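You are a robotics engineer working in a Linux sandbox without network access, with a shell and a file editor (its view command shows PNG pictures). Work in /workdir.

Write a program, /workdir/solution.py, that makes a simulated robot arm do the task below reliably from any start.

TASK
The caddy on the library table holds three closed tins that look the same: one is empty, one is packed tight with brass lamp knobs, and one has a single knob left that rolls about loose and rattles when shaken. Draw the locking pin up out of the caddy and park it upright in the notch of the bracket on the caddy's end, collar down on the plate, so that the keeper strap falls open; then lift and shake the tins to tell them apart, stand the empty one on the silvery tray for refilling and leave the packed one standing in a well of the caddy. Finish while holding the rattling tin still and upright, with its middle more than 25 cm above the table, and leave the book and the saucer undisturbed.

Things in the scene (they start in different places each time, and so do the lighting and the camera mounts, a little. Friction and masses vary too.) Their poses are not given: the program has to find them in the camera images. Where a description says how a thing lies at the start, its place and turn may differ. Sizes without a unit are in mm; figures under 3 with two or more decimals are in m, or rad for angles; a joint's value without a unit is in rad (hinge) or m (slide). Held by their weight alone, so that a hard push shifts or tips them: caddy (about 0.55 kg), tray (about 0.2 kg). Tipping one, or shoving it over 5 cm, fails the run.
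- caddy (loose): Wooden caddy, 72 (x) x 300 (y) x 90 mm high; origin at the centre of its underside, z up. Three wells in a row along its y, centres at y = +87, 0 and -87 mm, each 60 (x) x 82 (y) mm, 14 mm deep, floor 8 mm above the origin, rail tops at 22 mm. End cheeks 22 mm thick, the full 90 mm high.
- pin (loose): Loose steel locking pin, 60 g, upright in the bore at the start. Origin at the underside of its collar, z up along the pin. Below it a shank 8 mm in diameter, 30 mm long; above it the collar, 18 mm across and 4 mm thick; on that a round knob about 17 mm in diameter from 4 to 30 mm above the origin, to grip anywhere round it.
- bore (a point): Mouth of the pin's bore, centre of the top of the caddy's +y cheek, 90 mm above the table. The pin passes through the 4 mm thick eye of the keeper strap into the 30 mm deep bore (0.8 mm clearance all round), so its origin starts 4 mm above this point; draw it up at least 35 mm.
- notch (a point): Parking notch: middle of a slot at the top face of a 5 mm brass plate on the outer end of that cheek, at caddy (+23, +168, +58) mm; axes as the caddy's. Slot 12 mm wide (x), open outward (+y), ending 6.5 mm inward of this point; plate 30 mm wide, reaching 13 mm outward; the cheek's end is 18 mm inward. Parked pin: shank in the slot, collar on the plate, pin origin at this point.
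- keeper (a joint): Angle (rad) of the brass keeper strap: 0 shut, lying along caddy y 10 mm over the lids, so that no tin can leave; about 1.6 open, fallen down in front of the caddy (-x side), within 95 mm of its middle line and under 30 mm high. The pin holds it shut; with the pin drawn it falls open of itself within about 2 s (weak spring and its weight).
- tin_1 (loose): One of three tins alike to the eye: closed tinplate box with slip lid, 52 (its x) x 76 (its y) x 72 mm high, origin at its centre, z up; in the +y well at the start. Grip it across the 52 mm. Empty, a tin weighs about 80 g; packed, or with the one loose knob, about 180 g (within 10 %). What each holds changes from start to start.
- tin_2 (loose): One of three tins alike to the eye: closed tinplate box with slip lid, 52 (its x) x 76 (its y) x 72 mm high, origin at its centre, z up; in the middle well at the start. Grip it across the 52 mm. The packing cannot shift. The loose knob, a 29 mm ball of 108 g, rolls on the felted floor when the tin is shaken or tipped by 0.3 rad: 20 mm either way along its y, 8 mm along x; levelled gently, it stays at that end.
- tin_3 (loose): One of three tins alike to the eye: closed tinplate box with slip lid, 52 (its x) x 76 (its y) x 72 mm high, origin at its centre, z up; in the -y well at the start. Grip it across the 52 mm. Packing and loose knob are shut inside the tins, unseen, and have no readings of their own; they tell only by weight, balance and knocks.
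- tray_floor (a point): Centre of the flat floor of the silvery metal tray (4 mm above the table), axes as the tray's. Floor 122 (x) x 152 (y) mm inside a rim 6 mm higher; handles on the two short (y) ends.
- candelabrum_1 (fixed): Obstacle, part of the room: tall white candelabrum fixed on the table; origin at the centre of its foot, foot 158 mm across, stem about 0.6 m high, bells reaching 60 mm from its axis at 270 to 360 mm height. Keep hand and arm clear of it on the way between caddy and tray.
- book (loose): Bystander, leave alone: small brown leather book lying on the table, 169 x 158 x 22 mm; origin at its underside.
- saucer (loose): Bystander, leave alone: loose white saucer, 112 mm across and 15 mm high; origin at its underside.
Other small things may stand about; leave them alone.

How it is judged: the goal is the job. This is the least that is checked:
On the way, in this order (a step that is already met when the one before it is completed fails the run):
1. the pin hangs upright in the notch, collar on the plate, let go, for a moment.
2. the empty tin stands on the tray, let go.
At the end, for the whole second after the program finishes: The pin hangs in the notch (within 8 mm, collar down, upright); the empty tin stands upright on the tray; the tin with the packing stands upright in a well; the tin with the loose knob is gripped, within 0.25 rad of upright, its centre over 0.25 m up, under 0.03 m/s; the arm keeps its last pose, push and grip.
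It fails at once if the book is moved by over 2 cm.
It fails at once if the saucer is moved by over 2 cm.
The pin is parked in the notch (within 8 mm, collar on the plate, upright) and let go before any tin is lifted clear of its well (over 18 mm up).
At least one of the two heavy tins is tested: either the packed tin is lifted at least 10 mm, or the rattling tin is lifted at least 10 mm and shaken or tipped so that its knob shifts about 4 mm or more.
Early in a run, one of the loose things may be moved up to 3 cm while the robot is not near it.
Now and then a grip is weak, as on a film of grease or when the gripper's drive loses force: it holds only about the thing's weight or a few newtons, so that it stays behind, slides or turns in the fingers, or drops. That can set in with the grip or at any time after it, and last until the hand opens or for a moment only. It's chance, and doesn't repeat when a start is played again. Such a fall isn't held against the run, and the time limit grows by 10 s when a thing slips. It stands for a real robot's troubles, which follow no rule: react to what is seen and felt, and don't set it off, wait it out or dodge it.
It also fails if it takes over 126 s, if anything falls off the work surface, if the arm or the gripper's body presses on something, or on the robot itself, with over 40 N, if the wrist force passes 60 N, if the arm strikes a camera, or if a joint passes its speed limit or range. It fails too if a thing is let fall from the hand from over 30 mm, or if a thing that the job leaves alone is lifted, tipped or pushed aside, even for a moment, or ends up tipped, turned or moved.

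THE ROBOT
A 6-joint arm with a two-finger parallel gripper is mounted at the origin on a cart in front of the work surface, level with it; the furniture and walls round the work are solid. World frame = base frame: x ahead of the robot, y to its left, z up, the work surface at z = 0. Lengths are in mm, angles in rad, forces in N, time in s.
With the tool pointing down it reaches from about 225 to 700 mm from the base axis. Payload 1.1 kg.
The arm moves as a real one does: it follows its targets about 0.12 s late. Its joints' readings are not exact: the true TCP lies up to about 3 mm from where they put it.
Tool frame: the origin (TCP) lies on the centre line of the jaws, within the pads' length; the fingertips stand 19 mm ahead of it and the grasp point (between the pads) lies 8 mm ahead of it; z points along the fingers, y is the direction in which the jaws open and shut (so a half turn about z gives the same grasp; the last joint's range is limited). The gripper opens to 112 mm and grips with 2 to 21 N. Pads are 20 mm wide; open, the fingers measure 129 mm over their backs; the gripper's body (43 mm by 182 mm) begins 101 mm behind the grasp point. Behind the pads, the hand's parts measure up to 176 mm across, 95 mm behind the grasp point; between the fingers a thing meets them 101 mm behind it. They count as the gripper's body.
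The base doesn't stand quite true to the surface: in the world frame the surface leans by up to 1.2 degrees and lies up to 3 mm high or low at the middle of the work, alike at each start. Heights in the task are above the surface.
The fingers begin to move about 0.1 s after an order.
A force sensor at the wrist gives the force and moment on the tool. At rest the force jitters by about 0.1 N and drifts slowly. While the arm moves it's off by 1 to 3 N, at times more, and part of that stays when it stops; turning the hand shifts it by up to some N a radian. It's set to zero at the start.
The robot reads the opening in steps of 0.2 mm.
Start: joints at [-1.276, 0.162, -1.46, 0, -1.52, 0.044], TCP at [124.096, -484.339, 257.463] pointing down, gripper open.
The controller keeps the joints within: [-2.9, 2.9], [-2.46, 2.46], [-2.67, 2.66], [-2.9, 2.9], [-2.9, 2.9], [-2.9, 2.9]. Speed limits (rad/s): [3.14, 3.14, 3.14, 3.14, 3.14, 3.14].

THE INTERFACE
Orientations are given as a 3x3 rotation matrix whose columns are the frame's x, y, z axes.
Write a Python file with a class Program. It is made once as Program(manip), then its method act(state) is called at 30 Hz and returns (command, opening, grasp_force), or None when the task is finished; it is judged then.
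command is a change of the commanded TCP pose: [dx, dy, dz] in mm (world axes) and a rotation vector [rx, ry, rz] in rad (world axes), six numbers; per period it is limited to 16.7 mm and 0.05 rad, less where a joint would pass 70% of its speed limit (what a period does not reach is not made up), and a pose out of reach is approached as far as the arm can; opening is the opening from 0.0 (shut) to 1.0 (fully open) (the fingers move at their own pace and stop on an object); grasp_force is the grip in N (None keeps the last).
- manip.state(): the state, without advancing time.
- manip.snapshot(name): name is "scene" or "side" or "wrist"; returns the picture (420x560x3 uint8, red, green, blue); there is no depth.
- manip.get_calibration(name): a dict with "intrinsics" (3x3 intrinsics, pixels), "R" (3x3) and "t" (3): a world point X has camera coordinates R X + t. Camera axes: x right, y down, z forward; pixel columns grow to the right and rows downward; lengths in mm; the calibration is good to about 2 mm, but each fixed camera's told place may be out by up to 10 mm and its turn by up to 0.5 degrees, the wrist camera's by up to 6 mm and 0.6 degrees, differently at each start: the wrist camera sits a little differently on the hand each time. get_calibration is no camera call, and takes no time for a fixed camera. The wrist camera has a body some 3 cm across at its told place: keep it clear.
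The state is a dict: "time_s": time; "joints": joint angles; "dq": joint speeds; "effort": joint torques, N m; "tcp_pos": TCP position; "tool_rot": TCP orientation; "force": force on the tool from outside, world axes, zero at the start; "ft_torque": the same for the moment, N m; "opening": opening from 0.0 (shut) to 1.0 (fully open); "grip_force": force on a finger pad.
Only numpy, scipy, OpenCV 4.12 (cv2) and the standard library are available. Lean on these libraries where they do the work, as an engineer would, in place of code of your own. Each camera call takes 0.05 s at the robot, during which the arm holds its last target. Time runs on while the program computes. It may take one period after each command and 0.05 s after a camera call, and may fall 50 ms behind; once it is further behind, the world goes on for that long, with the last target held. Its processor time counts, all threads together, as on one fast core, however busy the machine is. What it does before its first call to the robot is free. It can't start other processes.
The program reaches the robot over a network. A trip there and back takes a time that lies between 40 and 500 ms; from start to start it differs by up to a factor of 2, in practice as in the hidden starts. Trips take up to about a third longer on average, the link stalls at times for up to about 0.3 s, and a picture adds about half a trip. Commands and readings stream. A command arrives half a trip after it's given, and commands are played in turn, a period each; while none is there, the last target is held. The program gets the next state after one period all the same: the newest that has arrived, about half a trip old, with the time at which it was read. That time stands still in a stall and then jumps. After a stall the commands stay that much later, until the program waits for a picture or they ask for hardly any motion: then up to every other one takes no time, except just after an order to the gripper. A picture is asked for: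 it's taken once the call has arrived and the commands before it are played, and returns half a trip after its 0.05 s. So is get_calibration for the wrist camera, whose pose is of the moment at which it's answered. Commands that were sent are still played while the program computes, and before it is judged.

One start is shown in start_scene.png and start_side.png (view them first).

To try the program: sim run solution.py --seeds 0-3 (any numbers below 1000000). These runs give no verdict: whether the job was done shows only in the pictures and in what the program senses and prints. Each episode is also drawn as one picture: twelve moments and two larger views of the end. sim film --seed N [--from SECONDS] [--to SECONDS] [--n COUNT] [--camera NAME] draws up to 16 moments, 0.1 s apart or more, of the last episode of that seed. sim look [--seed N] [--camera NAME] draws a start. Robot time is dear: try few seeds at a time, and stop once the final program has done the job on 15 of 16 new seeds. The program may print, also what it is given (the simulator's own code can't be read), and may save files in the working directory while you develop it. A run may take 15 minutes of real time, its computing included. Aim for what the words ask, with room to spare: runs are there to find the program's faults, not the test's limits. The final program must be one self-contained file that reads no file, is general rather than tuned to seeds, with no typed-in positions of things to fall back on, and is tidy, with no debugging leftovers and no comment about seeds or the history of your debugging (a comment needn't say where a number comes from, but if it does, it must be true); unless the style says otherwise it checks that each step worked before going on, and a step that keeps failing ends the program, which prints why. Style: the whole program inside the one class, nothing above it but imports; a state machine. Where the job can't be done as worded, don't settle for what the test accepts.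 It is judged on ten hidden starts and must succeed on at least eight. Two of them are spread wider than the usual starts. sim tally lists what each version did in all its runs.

View /workdir/start_scene.png

View /workdir/start_side.png

```bash
cd /workdir; ls -la; sim --help; sim run --help; sim look --help; sim film --help; nproc; python3 -c "import cv2,scipy,numpy;print(cv2.__version__,scipy.__version__,numpy.__version__)"
```

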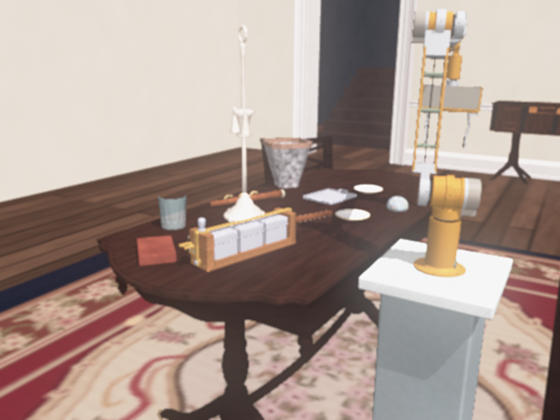

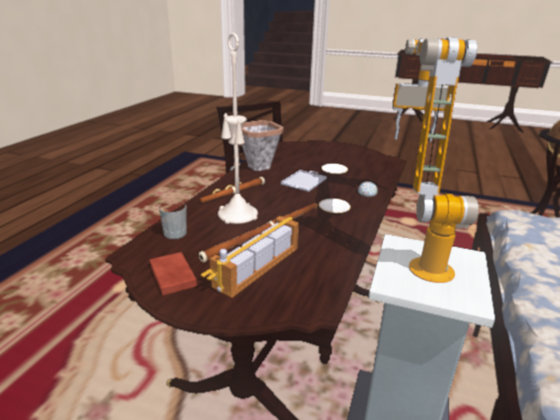

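```text
total 568
drwxr-xr-x  3 agent agent   4096 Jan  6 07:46 .
drwxr-xr-x 23 root  root    4096 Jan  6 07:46 ..
drwxr-xr-x  2 agent agent   4096 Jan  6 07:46 pics
-rw-r--r--  1 agent agent 267923 Jan  1  1970 start_scene.png
-rw-r--r--  1 agent agent 295570 Jan  1  1970 start_side.png
usage: sim [-h] {run,look,film,tally} ...

positional arguments:
  {run,look,film,tally}

options:
  -h, --help            show this help message and exit
usage: sim run [-h] [--seeds SEEDS] [--film] program

positional arguments:
  program

options:
  -h, --help     show this help message and exit
  --seeds SEEDS
  --film
usage: sim look [-h] [--seed SEED] [--camera CAMERA]

options:
  -h, --help       show this help message and exit
  --seed SEED
  --camera CAMERA
usage: sim film [-h] [--seed SEED] [--from START] [--to STOP] [--n N]
                [--camera CAMERA]

options:
  -h, --help       show this help message and exit
  --seed SEED
  --from START
  --to STOP
  --n N
  --camera CAMERA
4
4.12.0 1.16.1 2.3.5
```

```bash
cd /workdir; for s in 0 1 2 3; do sim look --seed $s; done; sim look --seed 0 --camera wrist; ls pics; sim tally
```

```text
picture: /workdir/pics/look_1.png
picture: /workdir/pics/look_2.png
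picture: /workdir/pics/look_3.png
picture: /workdir/pics/look_4.png
picture: /workdir/pics/look_5.png
look_1.png
look_2.png
look_3.png
look_4.png
look_5.png
no runs yet
```

View /workdir/pics/look_1.png

View /workdir/pics/look_2.png

View /workdir/pics/look_3.png

View /workdir/pics/look_5.png

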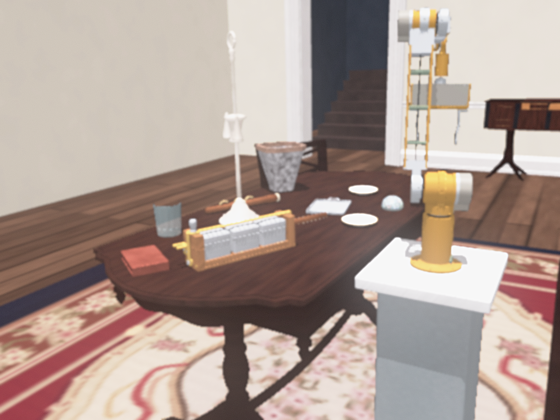

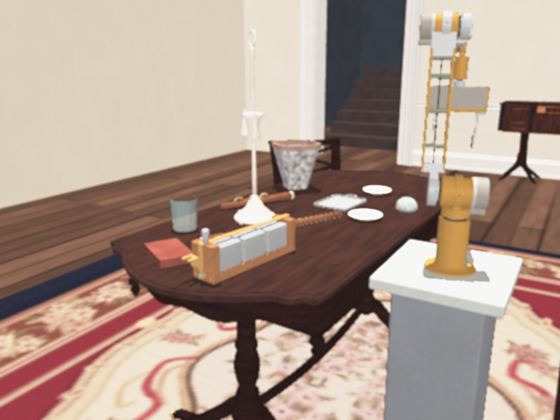

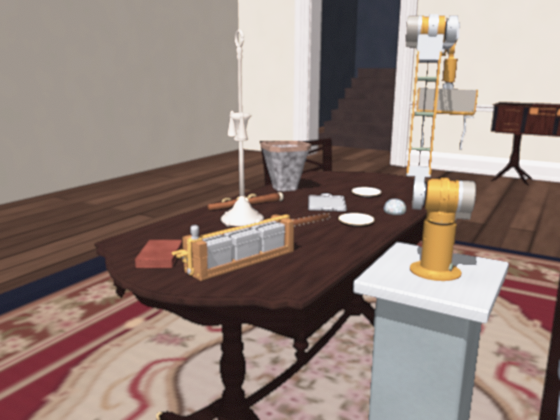

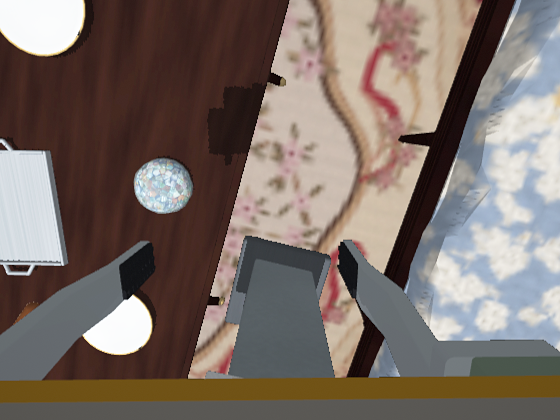

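```bash
cd /workdir; mkdir -p d; cat > probe0.py <<'E'
import numpy as np, cv2, pickle, time, os
class Program:
    def __init__(s, m):
        s.m=m
    def act(s, st):
        np.set_printoptions(precision=3,suppress=True)
        print(st)
        out={'st':st}
        for c in ['scene','side','wrist']:
            t=s.m.state()['time_s']
            im=s.m.snapshot(c); t1=s.m.state()['time_s']; cal=s.m.get_calibration(c)
            print(c,t,t1,s.m.state()['time_s'],cal, -np.array(cal['R']).T@cal['t'])
            out[c]=(im,cal)
        R=np.array(st['tool_rot']);print('cam in tool',R.T@(-np.array(cal['R']).T@cal['t']-st['tcp_pos']),R.T@np.array(cal['R']).T)
        n=len(os.listdir('/workdir/d'))
        pickle.dump(out,open('/workdir/d/p0_%d.pk'%n,'wb'))
        return None
E
sim run probe0.py --seeds 0-1; ls d pics
```

```text
seed 0: ran (2.97 s)
  peaks (forces smoothed over 0.04 s; joint_speed as a share of its limit): {'wrist_N': 0.15, 'joint_speed': 0.0}
  printed:
    {'time_s': 0.0, 'joints': array([-1.279,  0.161, -1.46 ,  0.003, -1.52 ,  0.045]), 'dq': array([ 0.004, -0.   , -0.   , -0.   , -0.001, -0.001]), 'effort': array([  0.17 , -12.1  ,   9.025,  -0.433,  -0.155,   0.013]), 'tcp_pos': array([ 123.637, -484.416,  257.341]), 'tool_rot': array([[ 0.245, -0.97 ,  0.003],
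           [-0.97 , -0.245,  0.001],
           [-0.   , -0.003, -1.   ]]), 'force': array([0., 0., 0.]), 'ft_torque': array([-0.   , -0.001,  0.001]), 'grip_force': 0.0, 'opening': 0.9999283154121863}
    scene 0.0 0.325 0.325 {'intrinsics': array([[505.17 ,   0.   , 281.782],
           [  0.   , 505.17 , 209.905],
           [  0.   ,   0.   ,   1.   ]]), 'R': array([[-0.874, -0.486, -0.01 ],
           [-0.119,  0.235, -0.965],
           [ 0.471, -0.842, -0.264]]), 't': array([ 369.777,  133.165, 1256.376])} [-252.934 1205.855  463.558]
    side 0.325 0.7917 0.7917 {'intrinsics': array([[416.814,   0.   , 273.805],
           [  0.   , 416.814, 210.842],
           [  0.   ,   0.   ,   1.   ]]), 'R': array([[-0.945, -0.327,  0.001],
           [-0.143,  0.409, -0.901],
           [ 0.295, -0.852, -0.433]]), 't': array([ 425.578,  147.811, 1204.462])} [  68.176 1104.613  654.886]
    wrist 0.7917 1.2667 1.5417 {'intrinsics': array([[297.224,   0.   , 279.604],
           [  0.   , 297.224, 209.074],
           [  0.   ,   0.   ,   1.   ]]), 'R': array([[-0.97 , -0.245, -0.003],
           [-0.239,  0.944,  0.226],
           [-0.053,  0.219, -0.974]]), 't': array([-19.966, 458.167, 527.545])} [ 117.972 -553.285  410.582]
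    cam in tool [  65.35    21.938 -153.317] [[-0.    -0.974 -0.225]
     [ 1.    -0.     0.   ]
     [-0.    -0.225  0.974]]
seed 1: ran (3.38 s)
  peaks (forces smoothed over 0.04 s; joint_speed as a share of its limit): {'wrist_N': 0.15, 'joint_speed': 0.0}
  printed:
    {'time_s': 0.0, 'joints': array([-1.279,  0.162, -1.46 ,  0.003, -1.52 ,  0.045]), 'dq': array([ 0.003,  0.   , -0.   ,  0.   ,  0.001, -0.   ]), 'effort': array([  0.177, -12.142,   9.041,  -0.428,  -0.119,   0.03 ]), 'tcp_pos': array([ 123.638, -484.413,  257.333]), 'tool_rot': array([[ 0.245, -0.97 ,  0.003],
           [-0.97 , -0.245,  0.001],
           [-0.   , -0.003, -1.   ]]), 'force': array([0., 0., 0.]), 'ft_torque': array([0.011, 0.007, 0.004]), 'grip_force': 0.0, 'opening': 0.9999283154121863}
    scene 0.0 0.375 0.375 {'intrinsics': array([[505.17 ,   0.   , 281.782],
           [  0.   , 505.17 , 209.905],
           [  0.   ,   0.   ,   1.   ]]), 'R': array([[-0.859, -0.513,  0.008],
           [-0.143,  0.225, -0.964],
           [ 0.492, -0.829, -0.266]]), 't': array([ 422.599,  136.394, 1254.201])} [-235.042 1225.386  461.95 ]
    side 0.375 0.9667 0.9667 {'intrinsics': array([[416.814,   0.   , 273.805],
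           [  0.   , 416.814, 210.842],
           [  0.   ,   0.   ,   1.   ]]), 'R': array([[-0.951, -0.31 ,  0.006],
           [-0.144,  0.425, -0.894],
           [ 0.274, -0.851, -0.449]]), 't': array([ 421.154,  147.206, 1224.629])} [  86.03  1109.581  678.369]
    wrist 0.9667 1.5417 1.9083 {'intrinsics': array([[297.224,   0.   , 279.604],
           [  0.   , 297.224, 209.074],
           [  0.   ,   0.   ,   1.   ]]), 'R': array([[-0.97 , -0.245, -0.003],
           [-0.239,  0.944,  0.226],
           [-0.053,  0.219, -0.974]]), 't': array([-19.959, 458.167, 527.547])} [ 117.979 -553.284  410.584]
    cam in tool [  65.351   21.934 -153.328] [[-0.    -0.974 -0.225]
     [ 1.    -0.     0.   ]
     [-0.    -0.225  0.974]]
2 run
d:
p0_0.pk
p0_1.pk

pics:
look_1.png
look_2.png
look_3.png
look_4.png
look_5.png
```

```bash
cd /workdir; cat > top.py <<'E'
import pickle,numpy as np,cv2,sys
def top(im,cal,z=0,x0=-50,x1=850,y0=-800,y1=600,s=1.5):
    K,R,t=[np.array(cal[k]) for k in('intrinsics','R','t')]
    # rows: x descending, cols: y descending
    A=np.array([[0,-s,x1],[-s,0,y1],[0,0,z]])
    H=K@(R@A+np.outer(t,[0,0,1]))
    o=cv2.warpPerspective(im,H,(int((y1-y0)/s),int((x1-x0)/s)),flags=cv2.WARP_INVERSE_MAP|cv2.INTER_CUBIC)
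    for x in range(0,x1,100): cv2.line(o,(0,int((x1-x)/s)),(20,int((x1-x)/s)),(0,255,0)); cv2.putText(o,str(x),(20,int((x1-x)/s)),0,.4,(0,255,0))
    for y in range(y0,y1,100): cv2.line(o,(int((y1-y)/s),0),(int((y1-y)/s),20),(0,255,0)); cv2.putText(o,str(y),(int((y1-y)/s),30),0,.4,(0,255,0))
    return o
if __name__=='__main__':
  o=[]
  for i in (0,1):
    d=pickle.load(open(f'd/p0_{i}.pk','rb'))
    o.append(top(*d['side']))
  cv2.imwrite('v.png',np.vstack(o)[...,::-1])
E
python3 top.py
```

View /workdir/v.png

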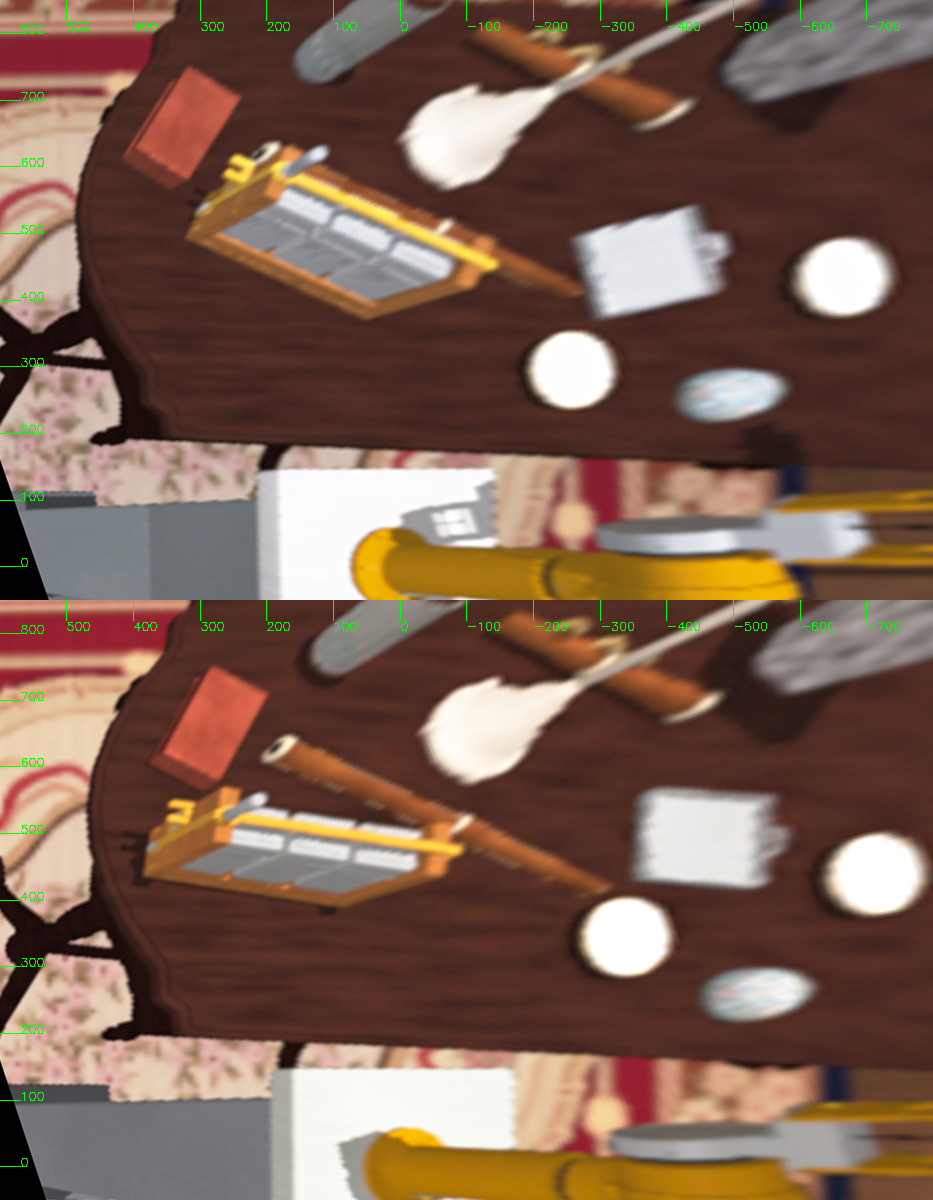

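```bash
cd /workdir; cat > probe1.py <<'E'
import numpy as np, cv2, pickle, time, os
from scipy.spatial.transform import Rotation as Ro
def down(yaw,tilt=0): return Ro.from_euler('z',yaw).as_matrix()@np.diag([1.,-1,-1])@Ro.from_euler('y',tilt).as_matrix()
class Program:
    def __init__(s, m):
        s.m=m; s.g=s.run(); s.log=[]; s.pics=[]
    def act(s, st):
        s.st=st; s.log.append(st)
        return next(s.g,None)
    def move(s,p,R,v=300):
        d=np.array(p)-s.p; r=Ro.from_matrix(R@s.R.T).as_rotvec()
        n=int(max(np.linalg.norm(d)/v*1.57,np.linalg.norm(r)/0.8*1.57,0.4)*30)
        u=np.diff((1-np.cos(np.linspace(0,np.pi,n+1)))/2)
        for k in u: yield (np.r_[d*k,r*k],1.,None)
        s.p=np.array(p,float);s.R=R
    def wait(s,n):
        for i in range(n): yield (np.zeros(6),1.,None)
    def pic(s,c='wrist'):
        im=s.m.snapshot(c); st=s.m.state(); cal=s.m.get_calibration(c)
        s.pics.append(dict(c=c,im=im,cal=cal,st=st,p=s.p,R=s.R))
        print(st['time_s'],np.round(st['tcp_pos']-s.p,2),np.round(st['joints'],2),np.round(st['force'],2))
    def run(s):
        s.p=np.array(s.st['tcp_pos']);s.R=np.array(s.st['tool_rot'])
        s.pic('side');s.pic('scene')
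        for p,y in [((360,-330,250),-.75),((400,-370,130),-.2),((390,-100,270),-.2),((390,170,280),0),((440,200,170),-.25),((460,300,170),-.25),((460,300,170),1.3),((460,300,170),2.6),((420,200,200),1.3)]:
            yield from s.move(p,down(y)); yield from s.wait(10); s.pic()
        n=len([f for f in os.listdir('/workdir/d') if f.startswith('p1')])
        pickle.dump((s.pics,s.log),open('/workdir/d/p1_%d.pk'%n,'wb'))
E
sim run probe1.py --seeds 0-1; python3 - <<'E'
import pickle,cv2,numpy as np
for i in (0,1):
  P,L=pickle.load(open(f'/workdir/d/p1_{i}.pk','rb'))
  im=[p['im'] for p in P[2:]]
  cv2.imwrite(f'/workdir/v{i}.png',np.vstack([np.hstack(im[k:k+3]) for k in (0,3,6)])[...,::-1])
E
```

View /workdir/v0.png

View /workdir/v1.png

```text
seed 0: ran (26.72 s)
  peaks (forces smoothed over 0.04 s; joint_speed as a share of its limit): {'wrist_N': 1.82, 'joint_speed': 0.26}
  printed:
    0.325 [ 0.03 -0.    0.03] [-1.28  0.16 -1.46  0.   -1.52  0.04] [0.03 0.07 0.06]
    0.7917 [ 0.03 -0.    0.03] [-1.28  0.16 -1.46  0.   -1.52  0.04] [ 0.07  0.03 -0.09]
    3.0583 [-0.97 -1.36  0.14] [-0.7   0.13 -1.51 -0.   -1.5   0.05] [-4.14 -0.67  0.1 ]
    5.2083 [ 0.68 -0.07  0.39] [-0.7   0.34 -1.54 -0.   -1.26 -0.51] [-7.12 -2.92 -0.16]
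    7.8417 [-0.24 -1.26  0.01] [-0.2  -0.09 -1.69 -0.   -1.54  0.  ] [-6.83 -2.56  0.01]
    10.275 [ 0.69 -1.2   0.15] [ 0.46 -0.03 -1.61 -0.   -1.56  0.46] [-7.97 -4.2   0.07]
    11.9833 [ 0.36 -0.04  0.53] [ 0.47  0.16 -1.67 -0.   -1.32  0.72] [-6.55 -2.45  0.06]
    13.5583 [ 0.37 -1.54 -0.04] [ 0.62  0.32 -1.47 -0.   -1.36  0.87] [-7.12 -2.33  0.04]
    17.725 [0.43 0.25 0.15] [ 0.62  0.32 -1.47 -0.   -1.35 -0.68] [ -6.11 -12.63  -0.23]
    21.3333 [ 0.33 -0.02  0.06] [ 0.62  0.32 -1.47  0.   -1.35 -1.99] [  3.04 -12.91   0.02]
    25.0167 [0.44 0.12 0.11] [ 0.49  0.09 -1.67 -0.   -1.38 -0.81] [ -6.07 -12.18   0.12]
seed 1: ran (28.72 s)
  peaks (forces smoothed over 0.04 s; joint_speed as a share of its limit): {'wrist_N': 1.47, 'joint_speed': 0.26}
  printed:
    0.375 [0.04 0.   0.03] [-1.28  0.16 -1.46  0.   -1.52  0.04] [ 0.02  0.01 -0.12]
    0.9667 [ 0.03 -0.    0.04] [-1.28  0.16 -1.46  0.   -1.52  0.04] [ 0.07  0.15 -0.02]
    3.35 [-0.89 -1.29  0.14] [-0.7   0.13 -1.51 -0.   -1.5   0.06] [ 1.36  1.85 -0.  ]
    5.6833 [ 0.67 -0.06  0.42] [-0.7   0.34 -1.54 -0.   -1.26 -0.51] [ 1.9   4.99 -0.04]
    8.5917 [-0.12 -1.08  0.14] [-0.2  -0.09 -1.69 -0.   -1.54  0.  ] [ 1.9   5.17 -0.1 ]
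    11.2583 [ 0.76 -1.2   0.14] [ 0.46 -0.03 -1.61 -0.   -1.56  0.46] [1.83 6.01 0.08]
    13.175 [0.32 0.01 0.4 ] [ 0.47  0.16 -1.67 -0.   -1.32  0.72] [2.06 4.75 0.08]
    14.9667 [ 0.55 -1.5   0.1 ] [ 0.62  0.32 -1.47 -0.   -1.36  0.87] [1.93 4.75 0.05]
    19.3167 [0.48 0.13 0.16] [ 0.62  0.32 -1.47 -0.   -1.35 -0.68] [-3.19  8.55 -0.02]
    23.075 [ 0.34 -0.04  0.07] [ 0.62  0.32 -1.47  0.   -1.35 -1.99] [-7.55  4.89  0.2 ]
    26.8 [0.45 0.11 0.13] [ 0.49  0.09 -1.67 -0.   -1.38 -0.81] [-3.47  8.62  0.07]
seed 0 drawn, picture: /workdir/pics/film_4_0.png
seed 1 drawn, picture: /workdir/pics/film_4_1.png
2 run
```

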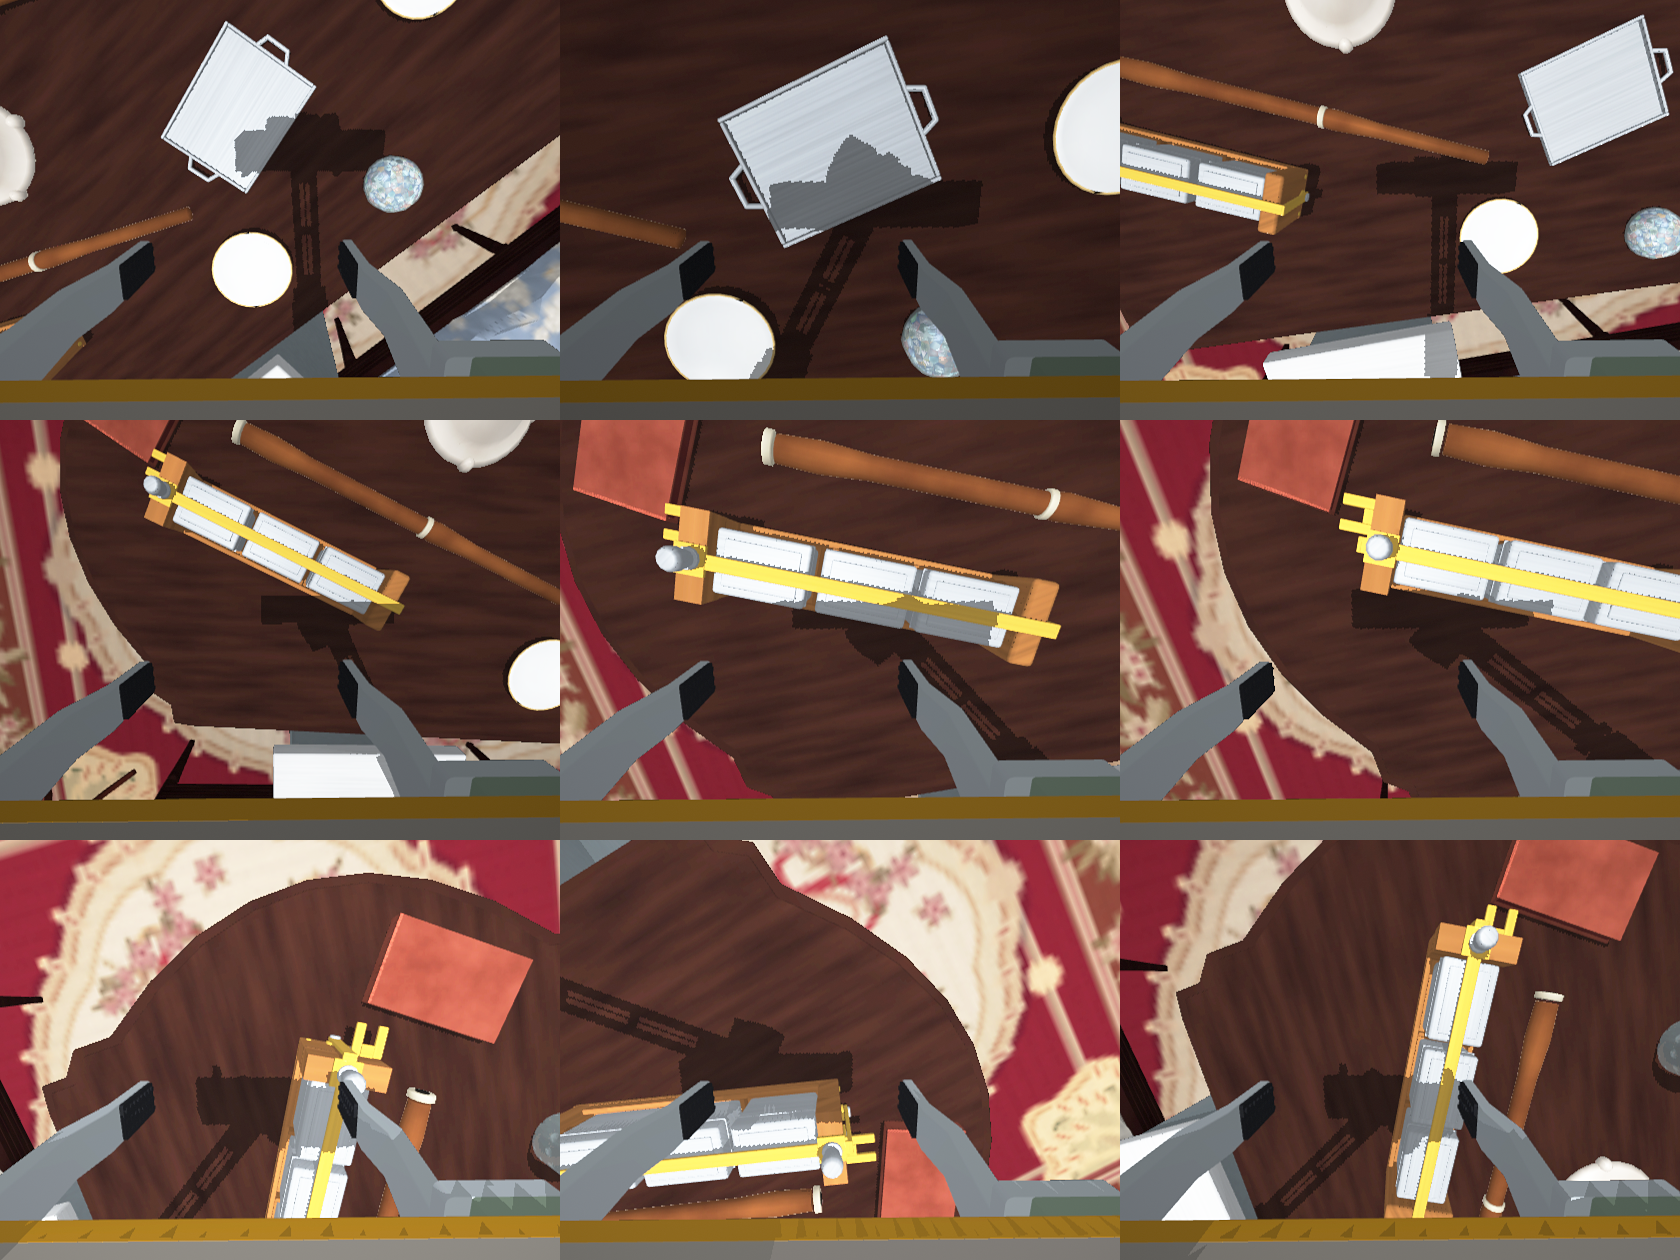

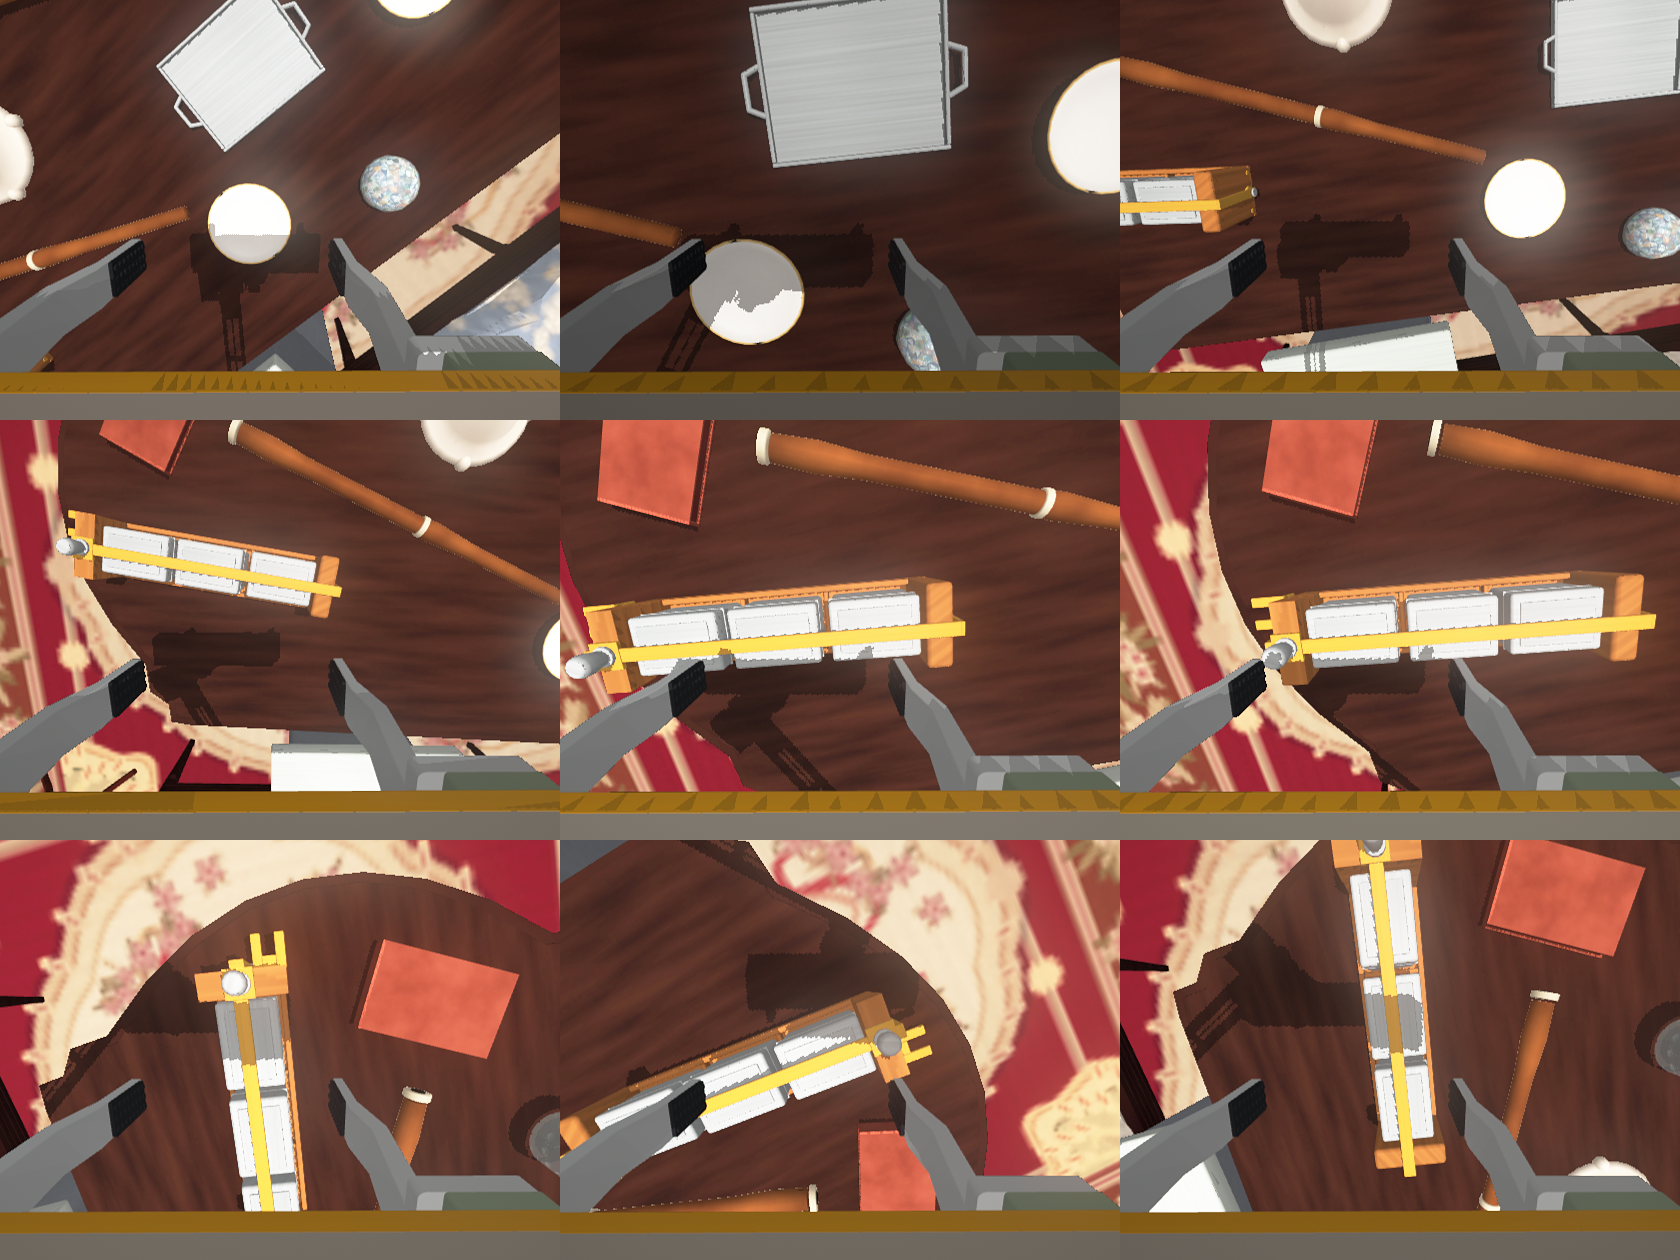

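```bash
cd /workdir; python3 - <<'E'
import pickle,cv2,numpy as np
P0,L=pickle.load(open(f'/workdir/d/p1_0.pk','rb'));P1,L1=pickle.load(open(f'/workdir/d/p1_1.pk','rb'))
def z(im,x,y,w=140,h=105): return cv2.resize(im[y:y+h,x:x+w],None,fx=5,fy=5,interpolation=cv2.INTER_NEAREST)
a=[z(P0[7]['im'],200,60),z(P1[8]['im'],170,80),z(P0[9]['im'],220,250),z(P1[9]['im'],240,140),z(P0[7]['im'],60,220),z(P0[7]['im'],300,220)]
cv2.imwrite('v0.png',np.vstack([np.hstack(a[k:k+2]) for k in (0,2,4)])[...,::-1])
try:
  import matplotlib; matplotlib.use('Agg'); import matplotlib.pyplot as plt
  f,ax=plt.subplots(4,1,figsize=(16,12))
  t=[s['time_s'] for s in L]
  for a,k in zip(ax,['force','ft_torque','tcp_pos','joints']): a.plot(t,[s[k] for s in L],'.-');a.grid()
  plt.savefig('v1.png')
except Exception as e: print(e)
E
```

View /workdir/v0.png

View /workdir/v1.png

View /workdir/pics/film_4_0.png

```text
No module named 'matplotlib'
```

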